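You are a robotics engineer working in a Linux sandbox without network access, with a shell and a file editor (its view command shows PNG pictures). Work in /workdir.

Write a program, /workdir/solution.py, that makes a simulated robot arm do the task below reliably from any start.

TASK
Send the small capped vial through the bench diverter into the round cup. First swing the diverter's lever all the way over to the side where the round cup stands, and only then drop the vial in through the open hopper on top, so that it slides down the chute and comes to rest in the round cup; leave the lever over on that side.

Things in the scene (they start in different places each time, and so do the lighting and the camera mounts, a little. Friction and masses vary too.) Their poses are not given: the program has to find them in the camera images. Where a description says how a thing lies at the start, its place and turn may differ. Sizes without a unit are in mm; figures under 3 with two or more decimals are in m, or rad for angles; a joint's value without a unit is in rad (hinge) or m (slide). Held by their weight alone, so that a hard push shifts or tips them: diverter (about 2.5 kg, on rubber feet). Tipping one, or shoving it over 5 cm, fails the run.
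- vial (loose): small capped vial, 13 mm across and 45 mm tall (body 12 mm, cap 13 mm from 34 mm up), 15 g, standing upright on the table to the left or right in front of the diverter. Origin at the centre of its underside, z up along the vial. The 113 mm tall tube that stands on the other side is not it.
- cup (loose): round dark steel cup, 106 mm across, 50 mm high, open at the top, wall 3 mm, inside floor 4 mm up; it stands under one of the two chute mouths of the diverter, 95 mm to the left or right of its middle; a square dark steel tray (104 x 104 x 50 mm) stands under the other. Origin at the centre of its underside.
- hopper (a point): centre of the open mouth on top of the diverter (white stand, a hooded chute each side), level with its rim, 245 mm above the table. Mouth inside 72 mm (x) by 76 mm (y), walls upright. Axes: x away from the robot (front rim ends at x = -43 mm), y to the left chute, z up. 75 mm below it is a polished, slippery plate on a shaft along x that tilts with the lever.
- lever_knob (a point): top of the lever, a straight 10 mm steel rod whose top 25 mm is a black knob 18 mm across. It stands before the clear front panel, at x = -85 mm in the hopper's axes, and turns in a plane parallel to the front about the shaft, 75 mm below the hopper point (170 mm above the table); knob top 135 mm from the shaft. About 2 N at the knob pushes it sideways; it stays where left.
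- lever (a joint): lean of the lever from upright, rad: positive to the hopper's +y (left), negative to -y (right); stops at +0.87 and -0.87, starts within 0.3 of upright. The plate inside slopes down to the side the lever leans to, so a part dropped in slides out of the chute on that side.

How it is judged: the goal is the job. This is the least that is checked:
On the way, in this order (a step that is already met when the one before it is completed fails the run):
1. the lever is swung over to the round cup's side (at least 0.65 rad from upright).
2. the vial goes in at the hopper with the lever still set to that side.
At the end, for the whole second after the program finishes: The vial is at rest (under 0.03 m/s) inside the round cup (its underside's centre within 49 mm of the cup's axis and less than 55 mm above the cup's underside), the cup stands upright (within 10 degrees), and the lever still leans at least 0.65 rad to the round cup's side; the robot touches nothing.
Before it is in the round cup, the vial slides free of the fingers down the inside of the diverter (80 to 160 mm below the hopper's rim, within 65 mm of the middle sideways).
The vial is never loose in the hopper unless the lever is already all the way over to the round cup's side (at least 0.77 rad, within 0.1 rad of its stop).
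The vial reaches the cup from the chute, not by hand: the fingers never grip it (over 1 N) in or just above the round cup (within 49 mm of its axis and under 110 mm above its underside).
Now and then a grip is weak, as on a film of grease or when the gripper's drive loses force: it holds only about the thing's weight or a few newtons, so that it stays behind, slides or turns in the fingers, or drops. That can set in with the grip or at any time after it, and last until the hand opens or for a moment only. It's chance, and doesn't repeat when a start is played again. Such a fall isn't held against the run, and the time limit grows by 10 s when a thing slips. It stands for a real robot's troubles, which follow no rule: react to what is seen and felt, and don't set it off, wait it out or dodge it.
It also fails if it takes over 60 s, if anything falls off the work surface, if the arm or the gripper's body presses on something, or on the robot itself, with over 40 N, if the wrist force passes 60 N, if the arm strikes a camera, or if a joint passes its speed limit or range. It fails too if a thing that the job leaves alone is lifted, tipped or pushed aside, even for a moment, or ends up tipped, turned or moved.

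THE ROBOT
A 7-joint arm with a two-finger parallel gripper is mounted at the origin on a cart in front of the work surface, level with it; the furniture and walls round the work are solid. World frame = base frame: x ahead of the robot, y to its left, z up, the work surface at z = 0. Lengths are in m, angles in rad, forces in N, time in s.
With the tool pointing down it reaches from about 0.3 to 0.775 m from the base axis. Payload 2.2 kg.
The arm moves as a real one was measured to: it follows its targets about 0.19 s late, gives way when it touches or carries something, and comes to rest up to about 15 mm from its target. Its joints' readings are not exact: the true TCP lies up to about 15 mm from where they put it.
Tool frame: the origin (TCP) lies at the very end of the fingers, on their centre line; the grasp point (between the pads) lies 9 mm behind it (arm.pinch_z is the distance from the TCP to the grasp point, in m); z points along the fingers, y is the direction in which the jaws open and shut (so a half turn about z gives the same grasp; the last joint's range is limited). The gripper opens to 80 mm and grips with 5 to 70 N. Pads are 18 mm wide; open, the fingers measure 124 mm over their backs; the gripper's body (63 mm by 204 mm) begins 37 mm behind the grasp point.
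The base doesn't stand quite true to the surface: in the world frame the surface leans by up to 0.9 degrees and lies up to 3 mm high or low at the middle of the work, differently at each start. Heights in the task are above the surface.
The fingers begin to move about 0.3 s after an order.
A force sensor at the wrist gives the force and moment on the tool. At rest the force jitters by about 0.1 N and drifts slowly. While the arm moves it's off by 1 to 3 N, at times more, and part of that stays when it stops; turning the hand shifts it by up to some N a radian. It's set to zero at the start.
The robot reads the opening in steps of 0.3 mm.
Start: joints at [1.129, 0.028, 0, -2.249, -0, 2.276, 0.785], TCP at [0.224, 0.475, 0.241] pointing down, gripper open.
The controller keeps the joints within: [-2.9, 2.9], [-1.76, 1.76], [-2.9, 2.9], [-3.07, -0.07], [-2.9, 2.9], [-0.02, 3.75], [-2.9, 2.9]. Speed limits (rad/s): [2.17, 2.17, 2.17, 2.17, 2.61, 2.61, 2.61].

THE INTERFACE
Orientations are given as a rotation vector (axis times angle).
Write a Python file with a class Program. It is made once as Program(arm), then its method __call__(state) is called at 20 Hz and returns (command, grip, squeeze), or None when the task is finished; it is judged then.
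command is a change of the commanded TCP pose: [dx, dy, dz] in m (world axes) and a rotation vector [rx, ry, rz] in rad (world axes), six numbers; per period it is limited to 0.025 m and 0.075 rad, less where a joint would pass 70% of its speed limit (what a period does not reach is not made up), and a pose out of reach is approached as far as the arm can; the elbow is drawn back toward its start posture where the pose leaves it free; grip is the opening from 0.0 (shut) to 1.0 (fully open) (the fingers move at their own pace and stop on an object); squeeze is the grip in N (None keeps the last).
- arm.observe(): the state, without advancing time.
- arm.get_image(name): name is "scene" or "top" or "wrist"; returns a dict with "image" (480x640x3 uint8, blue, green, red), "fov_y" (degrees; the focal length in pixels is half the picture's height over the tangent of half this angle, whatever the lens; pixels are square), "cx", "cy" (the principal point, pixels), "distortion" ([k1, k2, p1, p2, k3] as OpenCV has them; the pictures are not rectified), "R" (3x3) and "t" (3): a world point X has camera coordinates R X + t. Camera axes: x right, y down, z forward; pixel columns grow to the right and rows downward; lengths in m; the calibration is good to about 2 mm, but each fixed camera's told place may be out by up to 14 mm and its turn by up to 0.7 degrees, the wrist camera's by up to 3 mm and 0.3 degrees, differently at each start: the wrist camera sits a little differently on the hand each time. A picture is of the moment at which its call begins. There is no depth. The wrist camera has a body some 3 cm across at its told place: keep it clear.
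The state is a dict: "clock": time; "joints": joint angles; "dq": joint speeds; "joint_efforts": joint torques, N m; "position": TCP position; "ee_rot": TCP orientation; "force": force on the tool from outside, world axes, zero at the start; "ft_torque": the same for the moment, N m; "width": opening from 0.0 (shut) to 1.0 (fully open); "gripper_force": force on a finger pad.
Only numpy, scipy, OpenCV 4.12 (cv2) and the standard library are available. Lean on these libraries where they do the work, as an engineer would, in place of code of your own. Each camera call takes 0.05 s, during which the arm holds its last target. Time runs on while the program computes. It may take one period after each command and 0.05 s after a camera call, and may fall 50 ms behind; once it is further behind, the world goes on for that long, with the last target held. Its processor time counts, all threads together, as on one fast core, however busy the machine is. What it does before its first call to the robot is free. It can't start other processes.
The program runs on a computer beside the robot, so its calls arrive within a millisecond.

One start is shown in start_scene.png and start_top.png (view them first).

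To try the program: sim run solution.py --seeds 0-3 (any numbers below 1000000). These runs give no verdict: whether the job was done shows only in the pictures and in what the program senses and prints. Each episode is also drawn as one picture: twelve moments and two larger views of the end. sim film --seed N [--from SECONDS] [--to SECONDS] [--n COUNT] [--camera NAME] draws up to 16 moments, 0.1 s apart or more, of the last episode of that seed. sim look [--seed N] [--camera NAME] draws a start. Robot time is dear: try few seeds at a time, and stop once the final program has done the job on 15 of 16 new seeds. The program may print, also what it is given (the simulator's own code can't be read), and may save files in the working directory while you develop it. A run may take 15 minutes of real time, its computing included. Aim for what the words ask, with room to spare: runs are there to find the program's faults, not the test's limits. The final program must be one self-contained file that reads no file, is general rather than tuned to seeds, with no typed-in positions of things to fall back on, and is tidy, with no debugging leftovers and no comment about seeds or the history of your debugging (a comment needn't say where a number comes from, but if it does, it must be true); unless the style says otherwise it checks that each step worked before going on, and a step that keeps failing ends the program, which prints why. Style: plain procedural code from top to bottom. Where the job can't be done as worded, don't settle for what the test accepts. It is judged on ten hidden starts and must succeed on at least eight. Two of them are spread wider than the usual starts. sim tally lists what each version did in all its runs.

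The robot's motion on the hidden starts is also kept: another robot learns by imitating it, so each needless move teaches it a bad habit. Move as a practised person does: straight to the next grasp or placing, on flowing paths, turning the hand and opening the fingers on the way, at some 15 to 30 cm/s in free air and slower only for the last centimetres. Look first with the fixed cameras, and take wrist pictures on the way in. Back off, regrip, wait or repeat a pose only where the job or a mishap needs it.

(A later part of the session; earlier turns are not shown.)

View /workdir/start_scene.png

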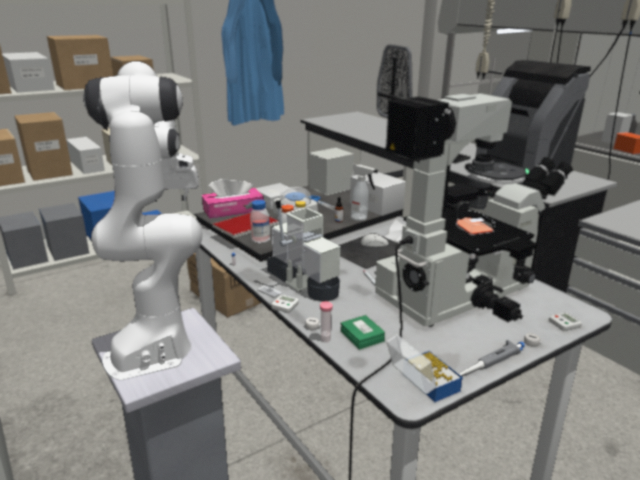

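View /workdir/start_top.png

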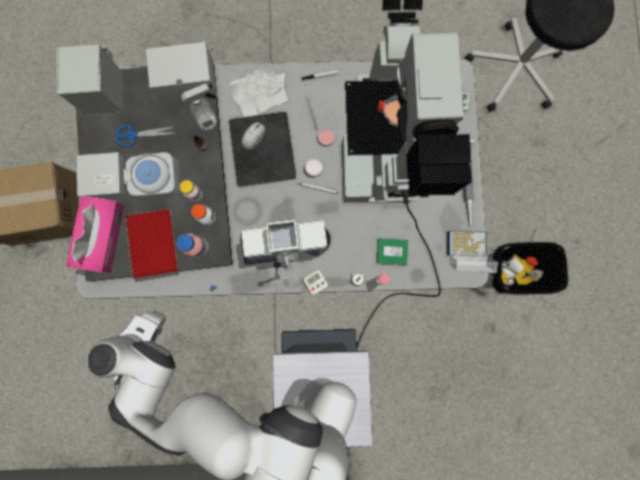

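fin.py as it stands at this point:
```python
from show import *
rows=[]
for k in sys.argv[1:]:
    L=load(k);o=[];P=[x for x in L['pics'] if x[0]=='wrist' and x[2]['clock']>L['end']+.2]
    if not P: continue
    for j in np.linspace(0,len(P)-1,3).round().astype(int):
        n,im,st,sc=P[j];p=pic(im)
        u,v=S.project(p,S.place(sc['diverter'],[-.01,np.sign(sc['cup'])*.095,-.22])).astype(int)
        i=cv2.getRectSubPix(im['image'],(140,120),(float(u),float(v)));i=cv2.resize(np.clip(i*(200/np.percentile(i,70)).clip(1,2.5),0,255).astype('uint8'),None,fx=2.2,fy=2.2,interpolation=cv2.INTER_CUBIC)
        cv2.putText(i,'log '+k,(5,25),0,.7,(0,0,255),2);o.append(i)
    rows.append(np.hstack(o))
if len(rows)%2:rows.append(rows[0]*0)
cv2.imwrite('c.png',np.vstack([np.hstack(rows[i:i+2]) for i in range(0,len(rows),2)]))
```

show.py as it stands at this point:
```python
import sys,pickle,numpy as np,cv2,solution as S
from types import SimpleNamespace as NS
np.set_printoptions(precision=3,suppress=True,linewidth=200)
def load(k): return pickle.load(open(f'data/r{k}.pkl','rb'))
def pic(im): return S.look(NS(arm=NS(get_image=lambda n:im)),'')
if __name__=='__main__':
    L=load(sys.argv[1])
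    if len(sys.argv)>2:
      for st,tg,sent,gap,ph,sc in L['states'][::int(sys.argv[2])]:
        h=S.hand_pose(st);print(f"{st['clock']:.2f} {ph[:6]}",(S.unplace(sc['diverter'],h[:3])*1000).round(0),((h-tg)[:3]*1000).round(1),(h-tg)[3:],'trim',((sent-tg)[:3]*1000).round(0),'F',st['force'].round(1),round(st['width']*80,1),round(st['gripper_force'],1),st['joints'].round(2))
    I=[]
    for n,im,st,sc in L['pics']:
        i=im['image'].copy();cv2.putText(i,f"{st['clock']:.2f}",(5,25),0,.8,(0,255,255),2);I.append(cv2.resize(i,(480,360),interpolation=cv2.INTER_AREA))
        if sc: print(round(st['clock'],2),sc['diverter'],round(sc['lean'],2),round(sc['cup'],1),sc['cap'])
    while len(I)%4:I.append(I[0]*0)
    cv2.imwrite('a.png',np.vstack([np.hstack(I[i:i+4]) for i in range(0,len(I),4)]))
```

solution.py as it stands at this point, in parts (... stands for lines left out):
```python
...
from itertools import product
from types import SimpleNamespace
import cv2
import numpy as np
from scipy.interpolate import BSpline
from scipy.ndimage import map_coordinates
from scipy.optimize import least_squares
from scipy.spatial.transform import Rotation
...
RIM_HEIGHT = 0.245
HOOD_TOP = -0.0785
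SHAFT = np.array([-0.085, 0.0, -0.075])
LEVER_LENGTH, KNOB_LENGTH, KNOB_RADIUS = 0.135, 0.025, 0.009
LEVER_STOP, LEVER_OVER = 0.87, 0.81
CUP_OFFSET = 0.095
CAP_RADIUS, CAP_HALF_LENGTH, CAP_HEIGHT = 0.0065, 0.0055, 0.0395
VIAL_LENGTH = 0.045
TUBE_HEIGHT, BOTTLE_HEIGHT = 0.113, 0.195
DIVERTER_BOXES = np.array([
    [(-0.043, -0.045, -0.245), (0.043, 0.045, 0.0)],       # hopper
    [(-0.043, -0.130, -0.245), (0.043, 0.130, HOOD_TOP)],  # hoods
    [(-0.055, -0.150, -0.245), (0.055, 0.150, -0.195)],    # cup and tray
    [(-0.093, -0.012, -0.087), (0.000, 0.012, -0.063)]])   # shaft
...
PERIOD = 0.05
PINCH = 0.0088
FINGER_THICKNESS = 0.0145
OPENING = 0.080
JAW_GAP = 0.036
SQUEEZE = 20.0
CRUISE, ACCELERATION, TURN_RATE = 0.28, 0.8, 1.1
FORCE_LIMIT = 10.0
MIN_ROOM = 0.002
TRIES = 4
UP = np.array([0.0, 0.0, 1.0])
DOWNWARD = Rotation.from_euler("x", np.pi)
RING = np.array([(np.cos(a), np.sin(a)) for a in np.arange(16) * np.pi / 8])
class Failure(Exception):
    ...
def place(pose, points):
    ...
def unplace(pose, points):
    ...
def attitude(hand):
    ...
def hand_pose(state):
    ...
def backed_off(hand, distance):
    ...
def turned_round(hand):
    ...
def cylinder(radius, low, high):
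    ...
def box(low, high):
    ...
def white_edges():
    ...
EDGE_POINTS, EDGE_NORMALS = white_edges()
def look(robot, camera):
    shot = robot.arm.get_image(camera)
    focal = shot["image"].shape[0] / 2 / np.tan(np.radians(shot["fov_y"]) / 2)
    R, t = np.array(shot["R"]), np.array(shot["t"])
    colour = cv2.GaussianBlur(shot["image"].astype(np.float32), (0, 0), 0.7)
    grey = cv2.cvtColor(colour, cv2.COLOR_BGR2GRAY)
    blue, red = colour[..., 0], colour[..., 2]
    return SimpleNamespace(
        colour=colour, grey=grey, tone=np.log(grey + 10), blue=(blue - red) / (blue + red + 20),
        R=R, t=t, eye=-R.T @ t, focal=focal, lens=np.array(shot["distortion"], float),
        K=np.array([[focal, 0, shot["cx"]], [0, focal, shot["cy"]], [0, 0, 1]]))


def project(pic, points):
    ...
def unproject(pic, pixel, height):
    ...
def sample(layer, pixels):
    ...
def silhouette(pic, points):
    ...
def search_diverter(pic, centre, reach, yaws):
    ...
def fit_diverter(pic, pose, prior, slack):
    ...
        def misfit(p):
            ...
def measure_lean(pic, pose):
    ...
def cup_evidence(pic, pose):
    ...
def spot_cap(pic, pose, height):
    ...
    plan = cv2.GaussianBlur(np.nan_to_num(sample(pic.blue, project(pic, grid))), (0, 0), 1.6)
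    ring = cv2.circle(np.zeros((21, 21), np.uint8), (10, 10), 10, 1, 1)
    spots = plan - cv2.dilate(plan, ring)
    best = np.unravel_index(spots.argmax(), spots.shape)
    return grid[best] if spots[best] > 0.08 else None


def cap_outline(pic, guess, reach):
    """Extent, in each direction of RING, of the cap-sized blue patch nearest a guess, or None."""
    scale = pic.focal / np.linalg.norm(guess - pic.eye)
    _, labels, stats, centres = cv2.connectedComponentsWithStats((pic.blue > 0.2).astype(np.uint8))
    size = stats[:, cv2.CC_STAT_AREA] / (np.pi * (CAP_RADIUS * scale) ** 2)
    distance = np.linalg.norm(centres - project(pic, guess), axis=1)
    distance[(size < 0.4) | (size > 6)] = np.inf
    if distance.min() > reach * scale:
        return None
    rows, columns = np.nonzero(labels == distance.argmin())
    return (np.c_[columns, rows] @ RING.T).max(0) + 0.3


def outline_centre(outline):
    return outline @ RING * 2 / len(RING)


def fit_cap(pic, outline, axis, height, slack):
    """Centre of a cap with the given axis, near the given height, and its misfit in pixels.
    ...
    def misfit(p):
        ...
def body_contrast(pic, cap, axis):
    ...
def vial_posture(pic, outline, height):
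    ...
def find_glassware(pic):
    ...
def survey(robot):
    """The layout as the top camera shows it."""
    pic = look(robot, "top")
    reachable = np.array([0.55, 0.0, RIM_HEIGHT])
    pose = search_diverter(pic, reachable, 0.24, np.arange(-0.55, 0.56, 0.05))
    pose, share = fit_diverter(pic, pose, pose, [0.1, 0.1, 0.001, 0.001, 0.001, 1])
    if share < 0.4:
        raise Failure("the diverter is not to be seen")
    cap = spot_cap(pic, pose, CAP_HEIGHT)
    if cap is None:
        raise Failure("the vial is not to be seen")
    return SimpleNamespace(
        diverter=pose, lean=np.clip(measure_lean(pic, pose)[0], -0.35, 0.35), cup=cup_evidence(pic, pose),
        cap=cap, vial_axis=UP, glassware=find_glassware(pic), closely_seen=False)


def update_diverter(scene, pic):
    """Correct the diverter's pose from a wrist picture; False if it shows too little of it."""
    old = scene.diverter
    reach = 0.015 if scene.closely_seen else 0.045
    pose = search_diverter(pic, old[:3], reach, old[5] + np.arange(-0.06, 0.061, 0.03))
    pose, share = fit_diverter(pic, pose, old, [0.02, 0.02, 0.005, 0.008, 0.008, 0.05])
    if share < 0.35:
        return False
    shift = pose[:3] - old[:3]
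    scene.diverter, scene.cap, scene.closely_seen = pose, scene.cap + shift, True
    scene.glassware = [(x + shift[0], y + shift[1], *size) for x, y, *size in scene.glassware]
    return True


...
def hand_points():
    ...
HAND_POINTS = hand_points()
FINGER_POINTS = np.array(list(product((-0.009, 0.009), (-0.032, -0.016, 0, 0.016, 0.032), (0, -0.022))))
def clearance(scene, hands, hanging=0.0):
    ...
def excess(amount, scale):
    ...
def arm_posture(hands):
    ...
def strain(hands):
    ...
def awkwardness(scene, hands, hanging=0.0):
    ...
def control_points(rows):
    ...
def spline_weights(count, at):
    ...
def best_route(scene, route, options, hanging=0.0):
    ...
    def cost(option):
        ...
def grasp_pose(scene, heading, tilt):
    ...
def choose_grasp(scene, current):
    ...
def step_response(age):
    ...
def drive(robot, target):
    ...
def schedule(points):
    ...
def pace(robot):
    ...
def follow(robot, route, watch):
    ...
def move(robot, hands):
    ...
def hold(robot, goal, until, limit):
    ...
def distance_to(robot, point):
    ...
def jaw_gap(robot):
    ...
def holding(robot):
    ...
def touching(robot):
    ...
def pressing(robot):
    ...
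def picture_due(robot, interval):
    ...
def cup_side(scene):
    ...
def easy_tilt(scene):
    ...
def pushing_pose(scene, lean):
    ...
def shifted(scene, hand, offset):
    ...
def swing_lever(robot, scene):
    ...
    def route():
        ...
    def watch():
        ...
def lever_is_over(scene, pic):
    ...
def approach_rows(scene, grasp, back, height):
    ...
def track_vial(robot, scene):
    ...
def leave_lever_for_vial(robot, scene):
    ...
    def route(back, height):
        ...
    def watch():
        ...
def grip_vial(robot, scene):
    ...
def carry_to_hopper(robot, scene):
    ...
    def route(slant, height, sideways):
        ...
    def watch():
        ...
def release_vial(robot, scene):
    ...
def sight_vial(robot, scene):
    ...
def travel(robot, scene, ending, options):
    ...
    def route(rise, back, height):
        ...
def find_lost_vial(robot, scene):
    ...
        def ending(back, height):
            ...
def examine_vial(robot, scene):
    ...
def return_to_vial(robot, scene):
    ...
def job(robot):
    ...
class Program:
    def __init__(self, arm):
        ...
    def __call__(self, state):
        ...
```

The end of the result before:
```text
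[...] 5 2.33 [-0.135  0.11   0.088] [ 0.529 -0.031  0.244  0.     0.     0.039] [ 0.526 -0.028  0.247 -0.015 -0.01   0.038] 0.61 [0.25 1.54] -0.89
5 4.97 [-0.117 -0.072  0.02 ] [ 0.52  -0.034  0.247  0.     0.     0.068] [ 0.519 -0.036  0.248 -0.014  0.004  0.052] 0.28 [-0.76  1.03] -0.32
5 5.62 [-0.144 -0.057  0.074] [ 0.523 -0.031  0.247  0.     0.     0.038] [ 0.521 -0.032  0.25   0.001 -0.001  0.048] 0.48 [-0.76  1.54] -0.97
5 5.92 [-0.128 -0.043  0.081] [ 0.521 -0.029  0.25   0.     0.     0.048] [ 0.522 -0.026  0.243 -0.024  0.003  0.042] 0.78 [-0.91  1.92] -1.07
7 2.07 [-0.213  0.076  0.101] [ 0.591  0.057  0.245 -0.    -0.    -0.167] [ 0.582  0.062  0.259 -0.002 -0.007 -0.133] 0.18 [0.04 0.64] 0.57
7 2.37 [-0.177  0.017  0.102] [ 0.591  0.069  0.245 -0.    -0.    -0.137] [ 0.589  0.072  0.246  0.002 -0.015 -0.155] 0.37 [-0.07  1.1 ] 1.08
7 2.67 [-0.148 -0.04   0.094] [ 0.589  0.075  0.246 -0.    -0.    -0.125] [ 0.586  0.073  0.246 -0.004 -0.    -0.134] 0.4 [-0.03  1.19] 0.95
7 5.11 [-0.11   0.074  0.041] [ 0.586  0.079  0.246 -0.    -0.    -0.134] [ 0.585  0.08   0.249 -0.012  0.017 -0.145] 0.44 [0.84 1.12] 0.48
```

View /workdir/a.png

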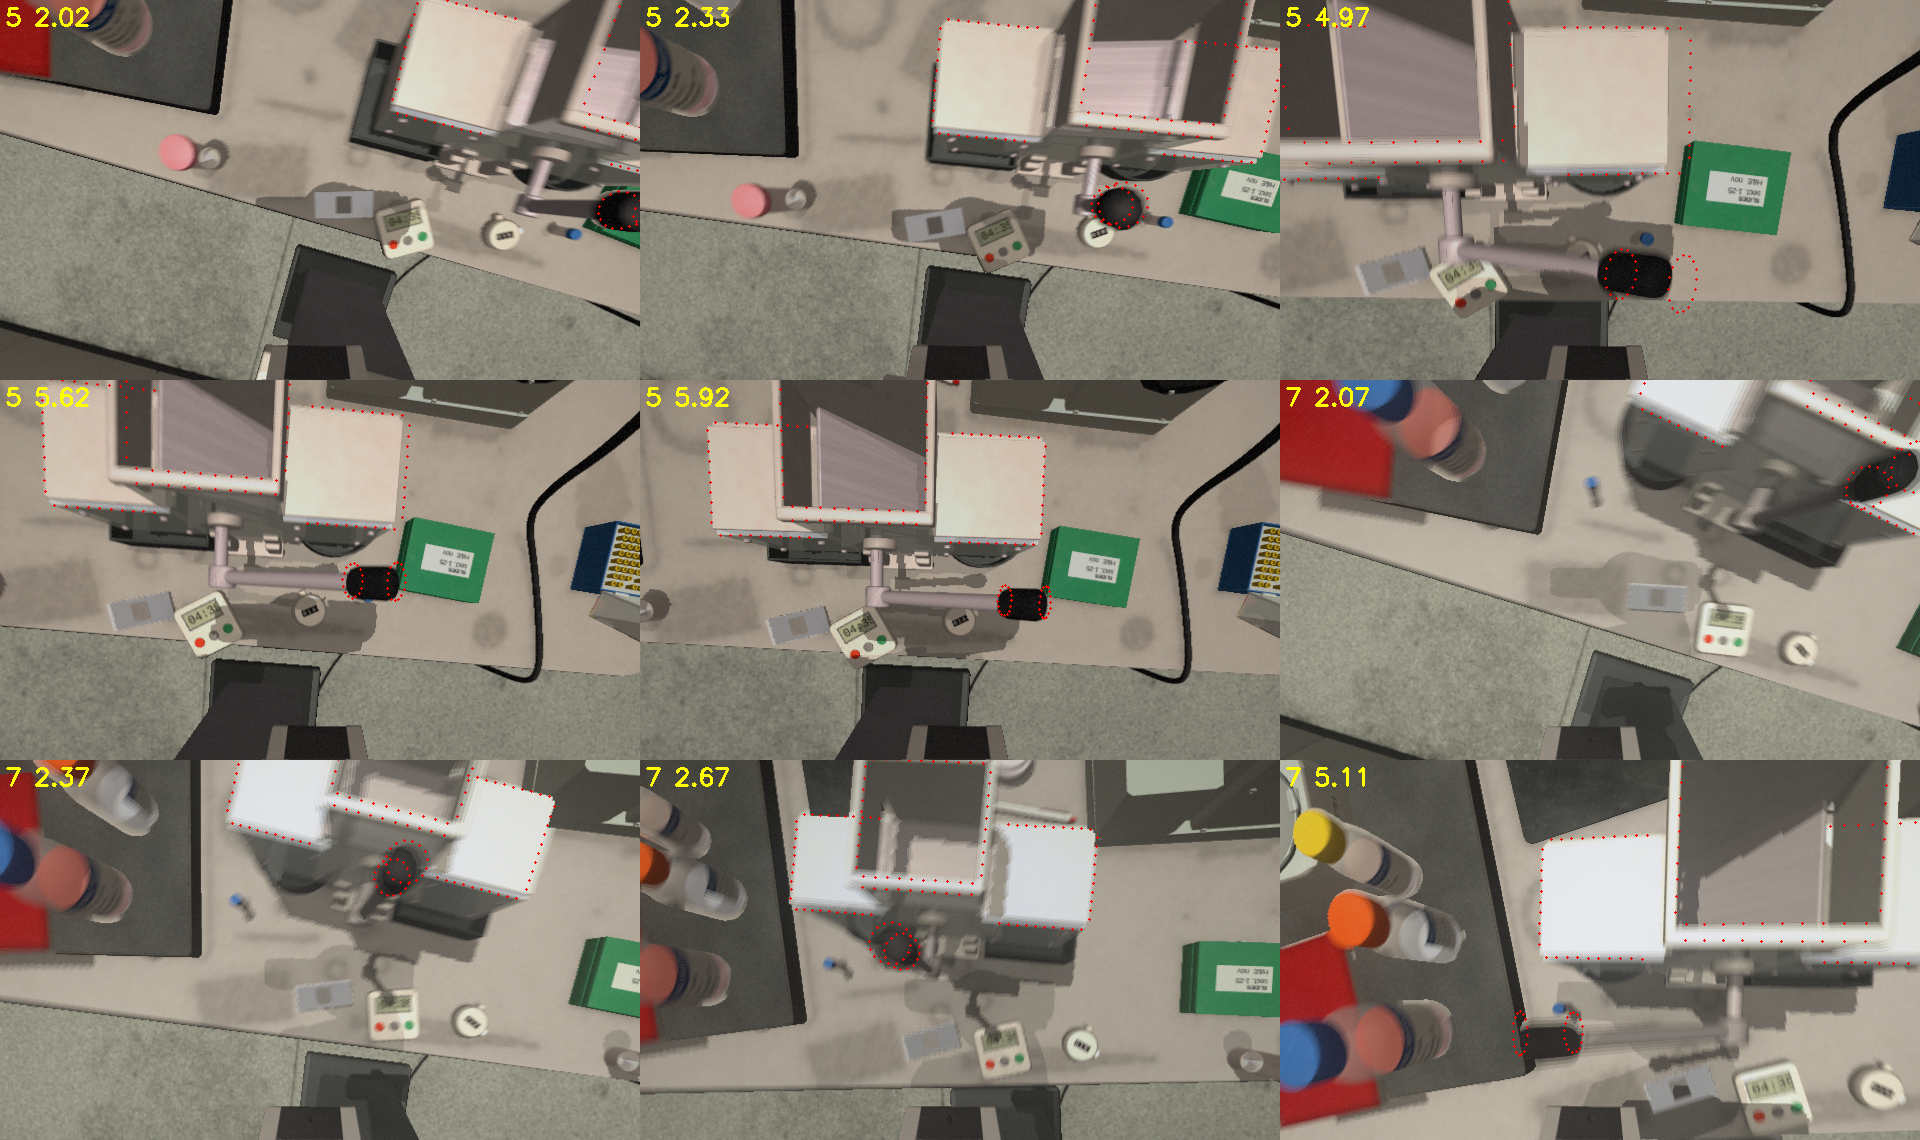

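```bash
cd /workdir; python3 show.py 7 2 | awk '$1>9.3 && $1<12.6' | cut -c1-175; python3 - <<'E'
from show import *
for k in range(8):
    L=load(k);o=[]
    for st,tg,sent,gap,ph,sc in L['states']:
        if st['clock']>5.3 or st['width']>.1:continue
        l=S.unplace(sc['diverter'],st['position'])-S.SHAFT;y=l[1]*np.sign(sc['cup'])+.0145;a=np.arctan2(y,l[2])+.075
        if st['gripper_force']>0.05:o.append(f"{a:.2f}:{st['gripper_force']:.1f}")
    print(k,' '.join(o))
E
python3 fin.py 6; python3 - <<'E'
from show import *
L=load(7);I=[]
for n,im,st,sc in L['pics']:
    if 7<st['clock']<20:
        i=im['image'].copy();cv2.putText(i,f"{st['clock']:.2f}",(5,25),0,.8,(0,255,255),2);I.append(cv2.resize(i,(480,360),interpolation=cv2.INTER_AREA))
I=I[:16]
while len(I)%4:I.append(I[0]*0)
cv2.imwrite('a.png',np.vstack([np.hstack(I[i:i+4]) for i in range(0,len(I),4)]))
E
```

View /workdir/a.png

View /workdir/c.png

```text
9.31 leave_ [-142.  123.  -81.] [-7.7 -2.3 10.1] [ 0.005 -0.015 -0.002] trim [ 4.  2. -2.] F [ 0.8  0.2 -0.3] 36.0 0.0 [ 0.69  0.06 -0.23 -2.62  0.07  3.07 -1.67]
9.46 leave_ [-138.  124.  -86.] [-8.2 -2.2 11.2] [ 0.004 -0.014 -0.002] trim [ 5.  2. -2.] F [0.3 1.  0.7] 36.0 0.0 [ 0.66  0.08 -0.2  -2.61  0.1   3.09 -1.69]
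9.56 leave_ [-136.  125.  -89.] [-13.9  -3.5  21. ] [ 0.003 -0.016 -0.001] trim [ 5.  2. -2.] F [0.4 0.7 0.2] 36.0 0.0 [ 0.64  0.1  -0.18 -2.6   0.12  3.1  -1.71]
9.71 leave_ [-132.  127.  -95.] [-17.9  -4.4  28. ] [ 0.003 -0.009 -0.001] trim [ 5.  2. -2.] F [0.2 0.3 0.6] 36.0 0.0 [ 0.6   0.13 -0.13 -2.59  0.15  3.13 -1.73]
9.81 leave_ [-127.  129. -101.] [-28.5  -7.   46.1] [ 0.004 -0.004 -0.001] trim [ 5.  2. -2.] F [-0.   0.8  1. ] 36.0 0.0 [ 0.57  0.15 -0.09 -2.58  0.17  3.15 -1.75]
9.96 leave_ [-117.  133. -117.] [-28.1  -7.7  46.1] [ 0.004 -0.002 -0.002] trim [ 5.  2. -3.] F [-0.9  1.1  1.2] 36.0 0.0 [ 0.52  0.22 -0.05 -2.54  0.18  3.18 -1.76]
10.06 leave_ [-109.  136. -130.] [-30.8  -9.3  53. ] [ 0.003 -0.002 -0.003] trim [ 5.  2. -3.] F [-0.4  0.7  0.6] 36.0 0.0 [ 0.49  0.28 -0.02 -2.51  0.18  3.2  -1.77]
10.21 leave_ [ -94.  141. -154.] [-21.8  -8.3  40.2] [-0.002 -0.005 -0.003] trim [ 5.  3. -4.] F [-0.1  1.  -0.3] 36.0 0.0 [ 0.46  0.37 -0.   -2.45  0.18  3.23 -1.77]
10.31 leave_ [ -86.  145. -170.] [-18.7  -8.2  37.5] [-0.006 -0.007 -0.003] trim [ 6.  3. -4.] F [-0.4  0.9 -0.2] 36.0 0.0 [ 0.45  0.43  0.01 -2.4   0.18  3.25 -1.78]
10.46 leave_ [ -75.  150. -191.] [-11.   -5.4  22.4] [-0.01  -0.008 -0.004] trim [ 6.  4. -4.] F [0.1 0.7 0.1] 36.0 0.0 [ 0.44  0.51  0.02 -2.35  0.18  3.27 -1.78]
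10.56 leave_ [ -71.  153. -202.] [-8.3 -4.  16.8] [-0.01  -0.008 -0.004] trim [ 6.  4. -4.] F [0.5 0.4 0.2] 36.0 0.0 [ 0.44  0.55  0.02 -2.32  0.17  3.28 -1.78]
10.66 leave_ [ -67.  156. -211.] [-6.  -2.8 12.5] [-0.007 -0.007 -0.004] trim [ 6.  4. -4.] F [ 0.4  0.8 -0.2] 36.0 0.0 [ 0.43  0.58  0.02 -2.3   0.17  3.29 -1.78]
10.76 leave_ [ -63.  158. -217.] [-3.4 -1.7  7.9] [-0.003 -0.006 -0.004] trim [ 6.  4. -3.] F [-0.2  0.9  0.4] 36.0 0.0 [ 0.43  0.61  0.02 -2.28  0.16  3.3  -1.78]
10.86 grip_v [ -61.  159. -222.] [-0.6 -0.8  3.1] [ 0.    -0.004 -0.003] trim [ 6.  4. -3.] F [0.3 0.9 0. ] 36.0 0.0 [ 0.43  0.62  0.02 -2.26  0.16  3.3  -1.78]
10.96 grip_v [ -59.  160. -225.] [ 1.3 -0.3  0.1] [ 0.003 -0.003 -0.003] trim [ 6.  4. -3.] F [-0.   0.9  0.5] 36.0 0.0 [ 0.43  0.63  0.02 -2.25  0.15  3.31 -1.78]
11.06 grip_v [ -58.  160. -226.] [ 2.3 -0.1 -1.3] [ 0.006 -0.002 -0.002] trim [ 5.  4. -3.] F [0.  0.7 0.4] 36.0 0.0 [ 0.42  0.64  0.02 -2.25  0.15  3.31 -1.78]
11.16 grip_v [ -58.  161. -226.] [ 2.6  0.  -1.4] [ 0.009 -0.001 -0.002] trim [ 5.  4. -3.] F [0.1 1.2 0.5] 36.0 0.0 [ 0.42  0.64  0.03 -2.25  0.15  3.31 -1.78]
11.26 grip_v [ -58.  161. -226.] [ 2.7  0.2 -1.2] [ 0.011 -0.    -0.001] trim [ 4.  4. -3.] F [0.3 1.1 0.3] 33.9 0.0 [ 0.42  0.64  0.03 -2.25  0.14  3.31 -1.78]
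11.36 grip_v [ -57.  161. -226.] [ 2.8  0.4 -1.1] [ 0.011  0.    -0.001] trim [ 4.  4. -3.] F [0.3 1.  0.4] 25.1 0.0 [ 0.42  0.64  0.03 -2.25  0.14  3.31 -1.77]
11.46 grip_v [ -58.  161. -226.] [ 2.8  0.6 -1.1] [ 0.01   0.001 -0.001] trim [ 3.  4. -2.] F [0.5 0.9 0.3] 15.3 0.0 [ 0.42  0.64  0.03 -2.25  0.14  3.31 -1.77]
11.56 find_l [ -58.  161. -226.] [ 3.4  1.1 -2.3] [ 0.009  0.001 -0.001] trim [ 3.  4. -2.] F [0.4 1.  0.4] 5.5 0.0 [ 0.42  0.64  0.03 -2.25  0.13  3.31 -1.76]
11.66 find_l [ -58.  162. -226.] [ 3.4  1.3 -2.2] [ 0.007  0.001 -0.   ] trim [ 2.  3. -2.] F [0.4 1.1 0. ] 0.8 0.0 [ 0.42  0.64  0.03 -2.25  0.13  3.31 -1.76]
11.76 find_l [ -58.  162. -226.] [ 3.4  1.5 -2.1] [ 0.005  0.002 -0.   ] trim [ 2.  3. -2.] F [0.4 1.  0.3] 0.5 0.0 [ 0.42  0.64  0.03 -2.25  0.13  3.31 -1.76]
11.86 find_l [ -58.  162. -226.] [ 3.4  1.6 -2.1] [0.004 0.002 0.   ] trim [ 1.  3. -1.] F [0.4 0.7 0.3] 0.5 0.0 [ 0.42  0.64  0.03 -2.25  0.12  3.31 -1.75]
11.96 find_l [ -58.  162. -226.] [ 3.4  1.8 -2. ] [0.003 0.002 0.001] trim [ 1.  2. -1.] F [0.4 0.8 0.3] 6.5 0.0 [ 0.42  0.64  0.03 -2.25  0.12  3.31 -1.75]
12.06 find_l [ -58.  162. -226.] [ 3.4  1.9 -2. ] [0.002 0.002 0.001] trim [-0.  2. -1.] F [0.3 0.7 0.3] 16.1 0.0 [ 0.42  0.64  0.03 -2.25  0.12  3.31 -1.74]
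12.16 find_l [ -58.  162. -226.] [ 3.4  2.  -2. ] [0.002 0.002 0.001] trim [-1.  2. -0.] F [0.3 0.6 0.3] 25.9 0.0 [ 0.42  0.64  0.03 -2.25  0.11  3.31 -1.74]
12.26 find_l [ -58.  162. -226.] [ 4.   2.  -3.2] [0.001 0.002 0.001] trim [-1.  1.  0.] F [0.6 0.9 0.4] 34.2 0.0 [ 0.42  0.64  0.03 -2.25  0.11  3.31 -1.74]
12.46 find_l [ -58.  162. -226.] [  7.3   1.5 -10.1] [0.006 0.002 0.002] trim [-2.  1.  1.] F [0.4 0.7 0.4] 36.0 0.0 [ 0.42  0.64  0.03 -2.25  0.11  3.31 -1.73]
12.56 find_l [ -59.  162. -226.] [ 14.4   2.  -24.2] [0.033 0.003 0.002] trim [-2.  1.  1.] F [ 0.4  0.8 -0.1] 36.0 0.0 [ 0.42  0.64  0.03 -2.25  0.11  3.32 -1.73]
9.31 [ 0.585  0.08   0.249 -0.012  0.017 -0.145] 0.87 4.8 [0.537 0.243 0.037]
9.56 [ 0.585  0.08   0.249 -0.012  0.017 -0.145] 0.87 4.8 [0.539 0.243 0.035]
9.81 [ 0.585  0.08   0.249 -0.012  0.017 -0.145] 0.87 4.8 [0.54  0.244 0.034]
10.06 [ 0.585  0.08   0.249 -0.012  0.017 -0.145] 0.87 4.8 [0.541 0.244 0.033]
10.31 [ 0.585  0.08   0.249 -0.012  0.017 -0.145] 0.87 4.8 [0.542 0.244 0.032]
12.26 [ 0.585  0.08   0.249 -0.012  0.017 -0.145] 0.87 4.8 [0.542 0.243 0.034]
12.31 [ 0.585  0.08   0.249 -0.012  0.017 -0.145] 0.87 4.8 [0.542 0.243 0.034]
0 -0.29:1.0 -0.25:1.1 -0.22:0.9 -0.18:1.0 -0.14:0.9 -0.10:0.9 -0.05:0.8 -0.01:0.8 0.03:0.7 0.08:0.7 0.12:0.8 0.17:0.8 0.21:0.8 0.26:0.8 0.31:0.8 0.35:0.7 0.40:0.7 0.44:0.7 0.49:0.7 0.54:0.7 0.59:0.7 0.63:0.7 0.68:0.7 0.72:0.7 0.76:0.7 0.79:0.7 0.82:0.7 0.84:0.7 0.85:0.7 0.85:0.7 0.86:0.7 0.86:0.6 0.86:0.6 0.86:0.5 0.86:0.1
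1 -0.11:0.2 -0.07:0.9 -0.03:0.8 0.01:0.7 0.05:0.7 0.09:0.7 0.13:0.9 0.17:0.9 0.22:0.9 0.27:0.9 0.31:0.9 0.36:0.9 0.41:0.9 0.46:0.9 0.52:0.9 0.57:0.9 0.61:0.9 0.66:0.8 0.71:0.9 0.75:0.9 0.78:0.9 0.81:0.9 0.83:0.9 0.84:0.9 0.85:0.9 0.86:1.1 0.86:1.1 0.86:1.0 0.86:0.8 0.85:0.1
2 0.22:0.9 0.26:0.9 0.30:0.8 0.34:0.8 0.38:0.8 0.42:0.9 0.47:0.9 0.51:0.9 0.55:0.9 0.60:0.9 0.65:0.9 0.69:0.9 0.73:0.8 0.77:0.8 0.80:0.8 0.82:0.7 0.84:0.7 0.85:0.7 0.85:0.6 0.86:0.6 0.86:0.6 0.86:0.5 0.85:0.2
3 0.13:0.3 0.17:0.9 0.21:0.9 0.25:0.9 0.29:0.9 0.33:0.9 0.37:1.0 0.42:1.0 0.46:1.0 0.51:1.0 0.56:1.0 0.61:1.0 0.65:1.0 0.70:1.1 0.74:1.1 0.78:1.1 0.81:1.1 0.83:1.1 0.85:1.1 0.86:1.1 0.87:1.1 0.87:1.1 0.87:0.8 0.86:0.5
4 -0.08:0.9 -0.04:0.9 0.00:0.8 0.04:0.7 0.08:0.7 0.13:0.9 0.17:0.9 0.21:0.9 0.26:0.9 0.31:0.9 0.36:0.9 0.41:0.9 0.46:0.9 0.51:0.9 0.56:0.9 0.61:0.9 0.66:0.8 0.71:0.8 0.75:0.8 0.78:0.9 0.81:0.9 0.83:0.9 0.84:0.9 0.85:0.8 0.86:1.2 0.86:1.2 0.86:1.1 0.86:0.8 0.85:0.2
5 -0.33:0.6 -0.30:2.4 -0.27:2.3 -0.23:2.2 -0.19:2.2 -0.14:2.2 -0.09:2.0 -0.04:1.8 0.01:1.6 0.06:1.1 0.11:0.9 0.16:0.8 0.20:0.8 0.25:0.8 0.29:0.8 0.34:0.8 0.38:0.8 0.42:0.8 0.47:0.8 0.51:0.8 0.56:0.8 0.60:0.8 0.65:0.8 0.69:0.8 0.73:0.8 0.76:0.7 0.79:0.7 0.82:0.7 0.84:2.0 0.85:1.8 0.85:1.5 0.85:1.3 0.85:1.1 0.84:1.2 0.84:1.2 0.83:0.7
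6 -0.19:1.3 -0.17:2.7 -0.15:1.8 -0.13:1.8 -0.09:2.0 -0.05:2.1 -0.01:2.0 0.04:2.0 0.09:1.9 0.15:1.8 0.21:1.1 0.26:0.9 0.32:0.9 0.38:1.3 0.43:0.7 0.48:0.8 0.53:0.8 0.57:0.8 0.61:0.8 0.66:0.9 0.70:0.9 0.73:0.8 0.76:0.8 0.79:0.8 0.83:0.7 0.84:1.2 0.84:1.2 0.84:1.2 0.84:1.1 0.84:0.9 0.84:0.7 0.83:0.4
7 0.02:0.9 0.06:0.9 0.10:0.9 0.14:0.9 0.18:0.9 0.23:0.9 0.27:0.9 0.32:0.9 0.36:0.9 0.41:0.9 0.46:0.9 0.51:0.9 0.56:0.9 0.61:0.9 0.65:0.9 0.70:0.9 0.74:1.0 0.78:0.9 0.86:0.9 0.87:0.9 0.87:0.9 0.87:0.9 0.87:0.9 0.87:0.6
```

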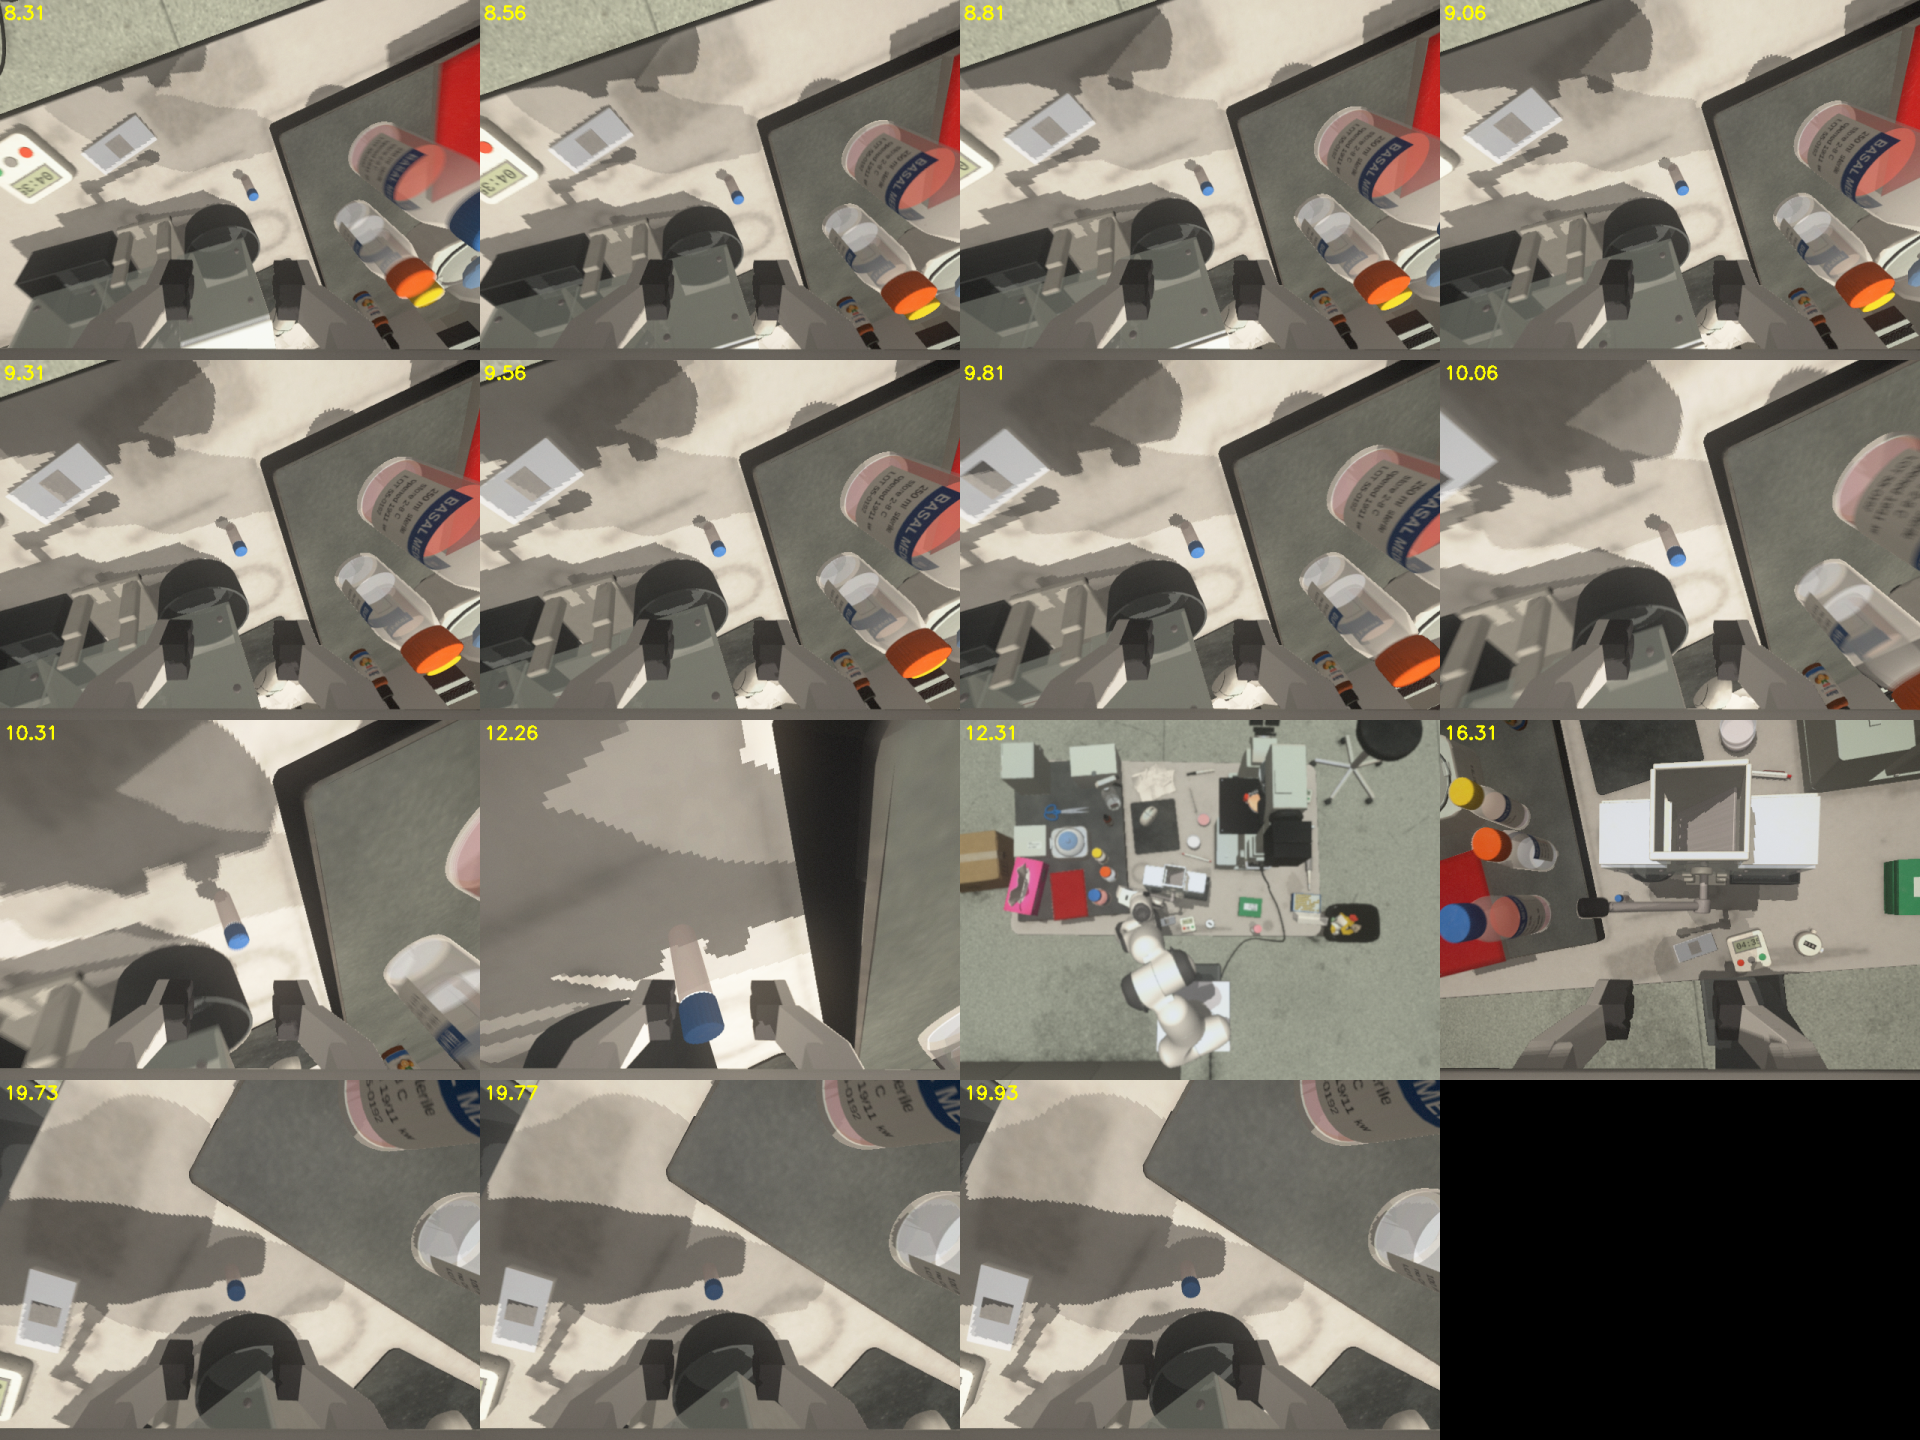

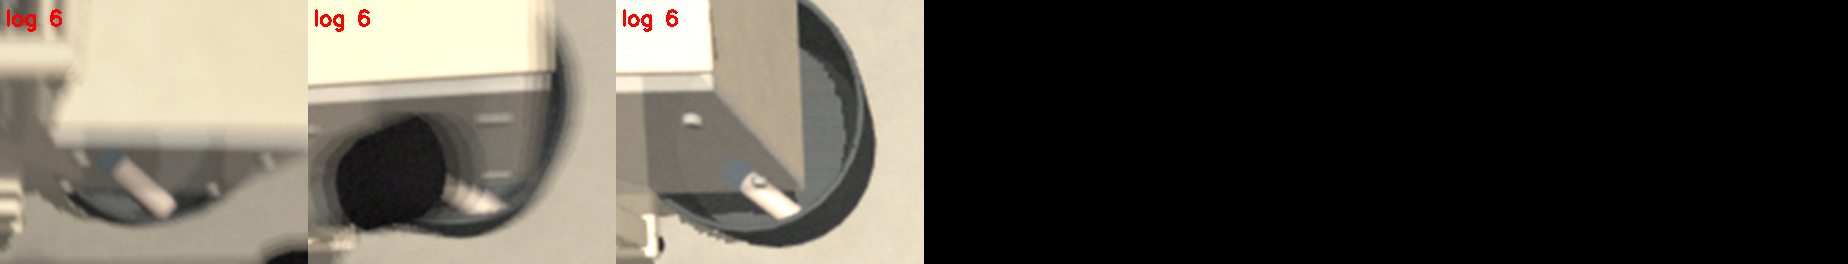

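```bash
cd /workdir; cp solution.py old1.py; python3 - <<'E'
s=open('solution.py').read()
def rep(a,b,new):
    global s
    i=s.index(a);j=s.index(b,i) if b else len(s);s=s[:i]+new+s[j:]
def sub(a,b):
    global s
    assert a in s,a; s=s.replace(a,b)
rep("def cap_outline","def outline_centre",'''def blue_patches(pic):
    """Centre, area and outline finder of each blue patch that lies wholly in the picture."""
    _, labels, stats, centres = cv2.connectedComponentsWithStats((pic.blue > 0.17).astype(np.uint8))
    return [(centres[k], area, labels == k) for k, (x, y, w, h, area) in enumerate(stats)
            if 40 < area < 5000 and x > 6 and y > 6 and x + w < labels.shape[1] - 6 and y + h < labels.shape[0] - 6]


def patch_outline(pic, mask):
    """A patch's extent in each direction of RING, taken where its blue has faded by half."""
    x, y, w, h = cv2.boundingRect(mask.astype(np.uint8))
    window, zoom = np.s_[y - 6:y + h + 6, x - 6:x + w + 6], 4
    blue, _, red = cv2.split(pic.image[window].astype(np.float32))
    core = mask[window].astype(np.uint8)
    near = cv2.dilate(core, np.ones((5, 5)))
    chroma = blue - red * np.median(((blue + 1) / (red + 1))[near == 0])
    inner = cv2.erode(core, np.ones((3, 3))).astype(np.float32)
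    full = cv2.GaussianBlur(chroma * inner, (0, 0), 1.0) / (cv2.GaussianBlur(inner, (0, 0), 1.0) + 1e-9)
    share = np.maximum(near * chroma / np.maximum(full, 8), inner)
    rows, columns = np.nonzero(cv2.resize(share, None, fx=zoom, fy=zoom) > 0.5)
    pixels = (np.c_[columns, rows] + 0.5) / zoom - 0.5 + [x - 6, y - 6]
    return (pixels @ RING.T).max(0, initial=-1e6)


def cap_outline(pic, guess, reach):
    """Outline of the cap-sized blue patch nearest a guess, or None if none is within reach."""
    scale = pic.focal / np.linalg.norm(guess - pic.eye)
    patches = [(np.linalg.norm(centre - project(pic, guess)) / scale, mask) for centre, area, mask in blue_patches(pic)
               if 0.4 < area / (np.pi * (CAP_RADIUS * scale) ** 2) < 4]
    distance, mask = min(patches, key=lambda patch: patch[0], default=(np.inf, None))
    return patch_outline(pic, mask) if distance < reach else None


''')
sub("colour=colour, grey","image=shot[\"image\"], colour=colour, grey")
open('solution.py','w').write(s)
E
cat > t12.py <<'E'
from show import *;import old1 as O,lib
for k in (0,1,2,3,4,6,7):
    L=load(k);C=[];U=[];out=[];first=None
    for n,im,st,sc in L['pics']:
        if n!='wrist' or not sc['closely_seen']:continue
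        d=np.linalg.norm(st['position']-sc['cap'])
        if d>.2 or st['gripper_force']>1 or not sc['vial_axis'][2]: continue
        if C and st['clock']-tl>(.4 if k!=7 else 2.1):break
        p=pic(im);ol=S.cap_outline(p,sc['cap'],.035);oo=O.cap_outline(p,sc['cap'],.035)
        if ol is None:continue
        first=first or sc;tl=st['clock']
        a,m=S.fit_cap(p,ol,S.UP,.04,1);b,_=S.fit_cap(p,oo,S.UP,.04,1);C.append(im);U.append(S.project(p,a));out.append(f"{d:.2f}: {a[2]*1e3:.0f}/{b[2]*1e3:.0f} ({m:.1f})")
    l=S.unplace(first['diverter'],first['cap']);l[2]=.0395-.245
    print(k,'prior flat',round(first['diverter'][2]-.2055,4),'rot',S.place(first['diverter'],l)[2].round(4),'tri',lib.tri(C[-4:],U[-4:])[0][2].round(4),out[-6:])
L=load(4)
for n,im,st,sc in L['pics']:
    if n=='wrist' and 9.9<st['clock']<11.3:
        p=pic(im);ol=S.cap_outline(p,np.array([.405,.21,.01]),.035);print(S.fit_cap(p,ol,np.array([-.94,-.342,0]),.01,1))
E
python3 t12.py
```

```text
0 prior flat 0.0449 rot 0.0407 tri 0.0435 ['0.19: 17/20 (0.2)', '0.16: 28/30 (0.1)', '0.12: 30/30 (0.2)', '0.07: 36/36 (0.2)', '0.02: 38/39 (0.1)']
1 prior flat 0.0442 rot 0.039 tri 0.0385 ['0.20: 16/7 (0.4)', '0.15: 20/22 (0.3)', '0.10: 30/31 (0.2)', '0.05: 36/35 (0.3)']
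2 prior flat 0.0439 rot 0.0466 tri 0.0439 ['0.19: 24/25 (0.2)', '0.14: 30/36 (0.2)', '0.10: 37/39 (0.1)', '0.07: 37/40 (0.2)', '0.03: 41/42 (0.2)']
3 prior flat 0.0471 rot 0.0435 tri 0.0434 ['0.20: 5/-1 (0.3)', '0.16: 13/13 (0.4)', '0.11: 23/21 (0.5)', '0.05: 34/33 (0.4)']
4 prior flat 0.0437 rot 0.0388 tri 0.0389 ['0.20: 13/9 (0.4)', '0.15: 21/22 (0.3)', '0.09: 30/31 (0.3)', '0.04: 35/35 (0.4)']
6 prior flat 0.0378 rot 0.0355 tri 0.0329 ['0.19: 13/6 (0.2)', '0.13: 25/16 (0.2)', '0.09: 31/19 (0.2)', '0.08: 32/25 (0.1)', '0.06: 33/29 (0.2)', '0.03: 35/34 (0.2)']
7 prior flat 0.0432 rot 0.0426 tri 0.0408 ['0.15: 10/7 (0.6)', '0.15: 12/16 (0.7)', '0.13: 18/20 (0.5)', '0.10: 31/28 (0.4)', '0.05: 35/36 (0.4)', '0.01: 38/26 (2.0)']
(array([0.4055, 0.2113, 0.0047]), np.float64(0.3998709462161913))
(array([0.4063, 0.2112, 0.0074]), np.float64(0.4858806181428281))
(array([0.4064, 0.2111, 0.008 ]), np.float64(0.5179285701281989))
(array([0.4066, 0.2111, 0.0084]), np.float64(0.5315078535797741))
(array([0.4061, 0.2109, 0.0074]), np.float64(0.523971338620637))
(array([0.407 , 0.211 , 0.0099]), np.float64(0.510534862774238))
(array([0.4113, 0.2128, 0.018 ]), np.float64(0.8224221929077298))
(array([0.4116, 0.2136, 0.0168]), np.float64(1.2556200817636196))
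```

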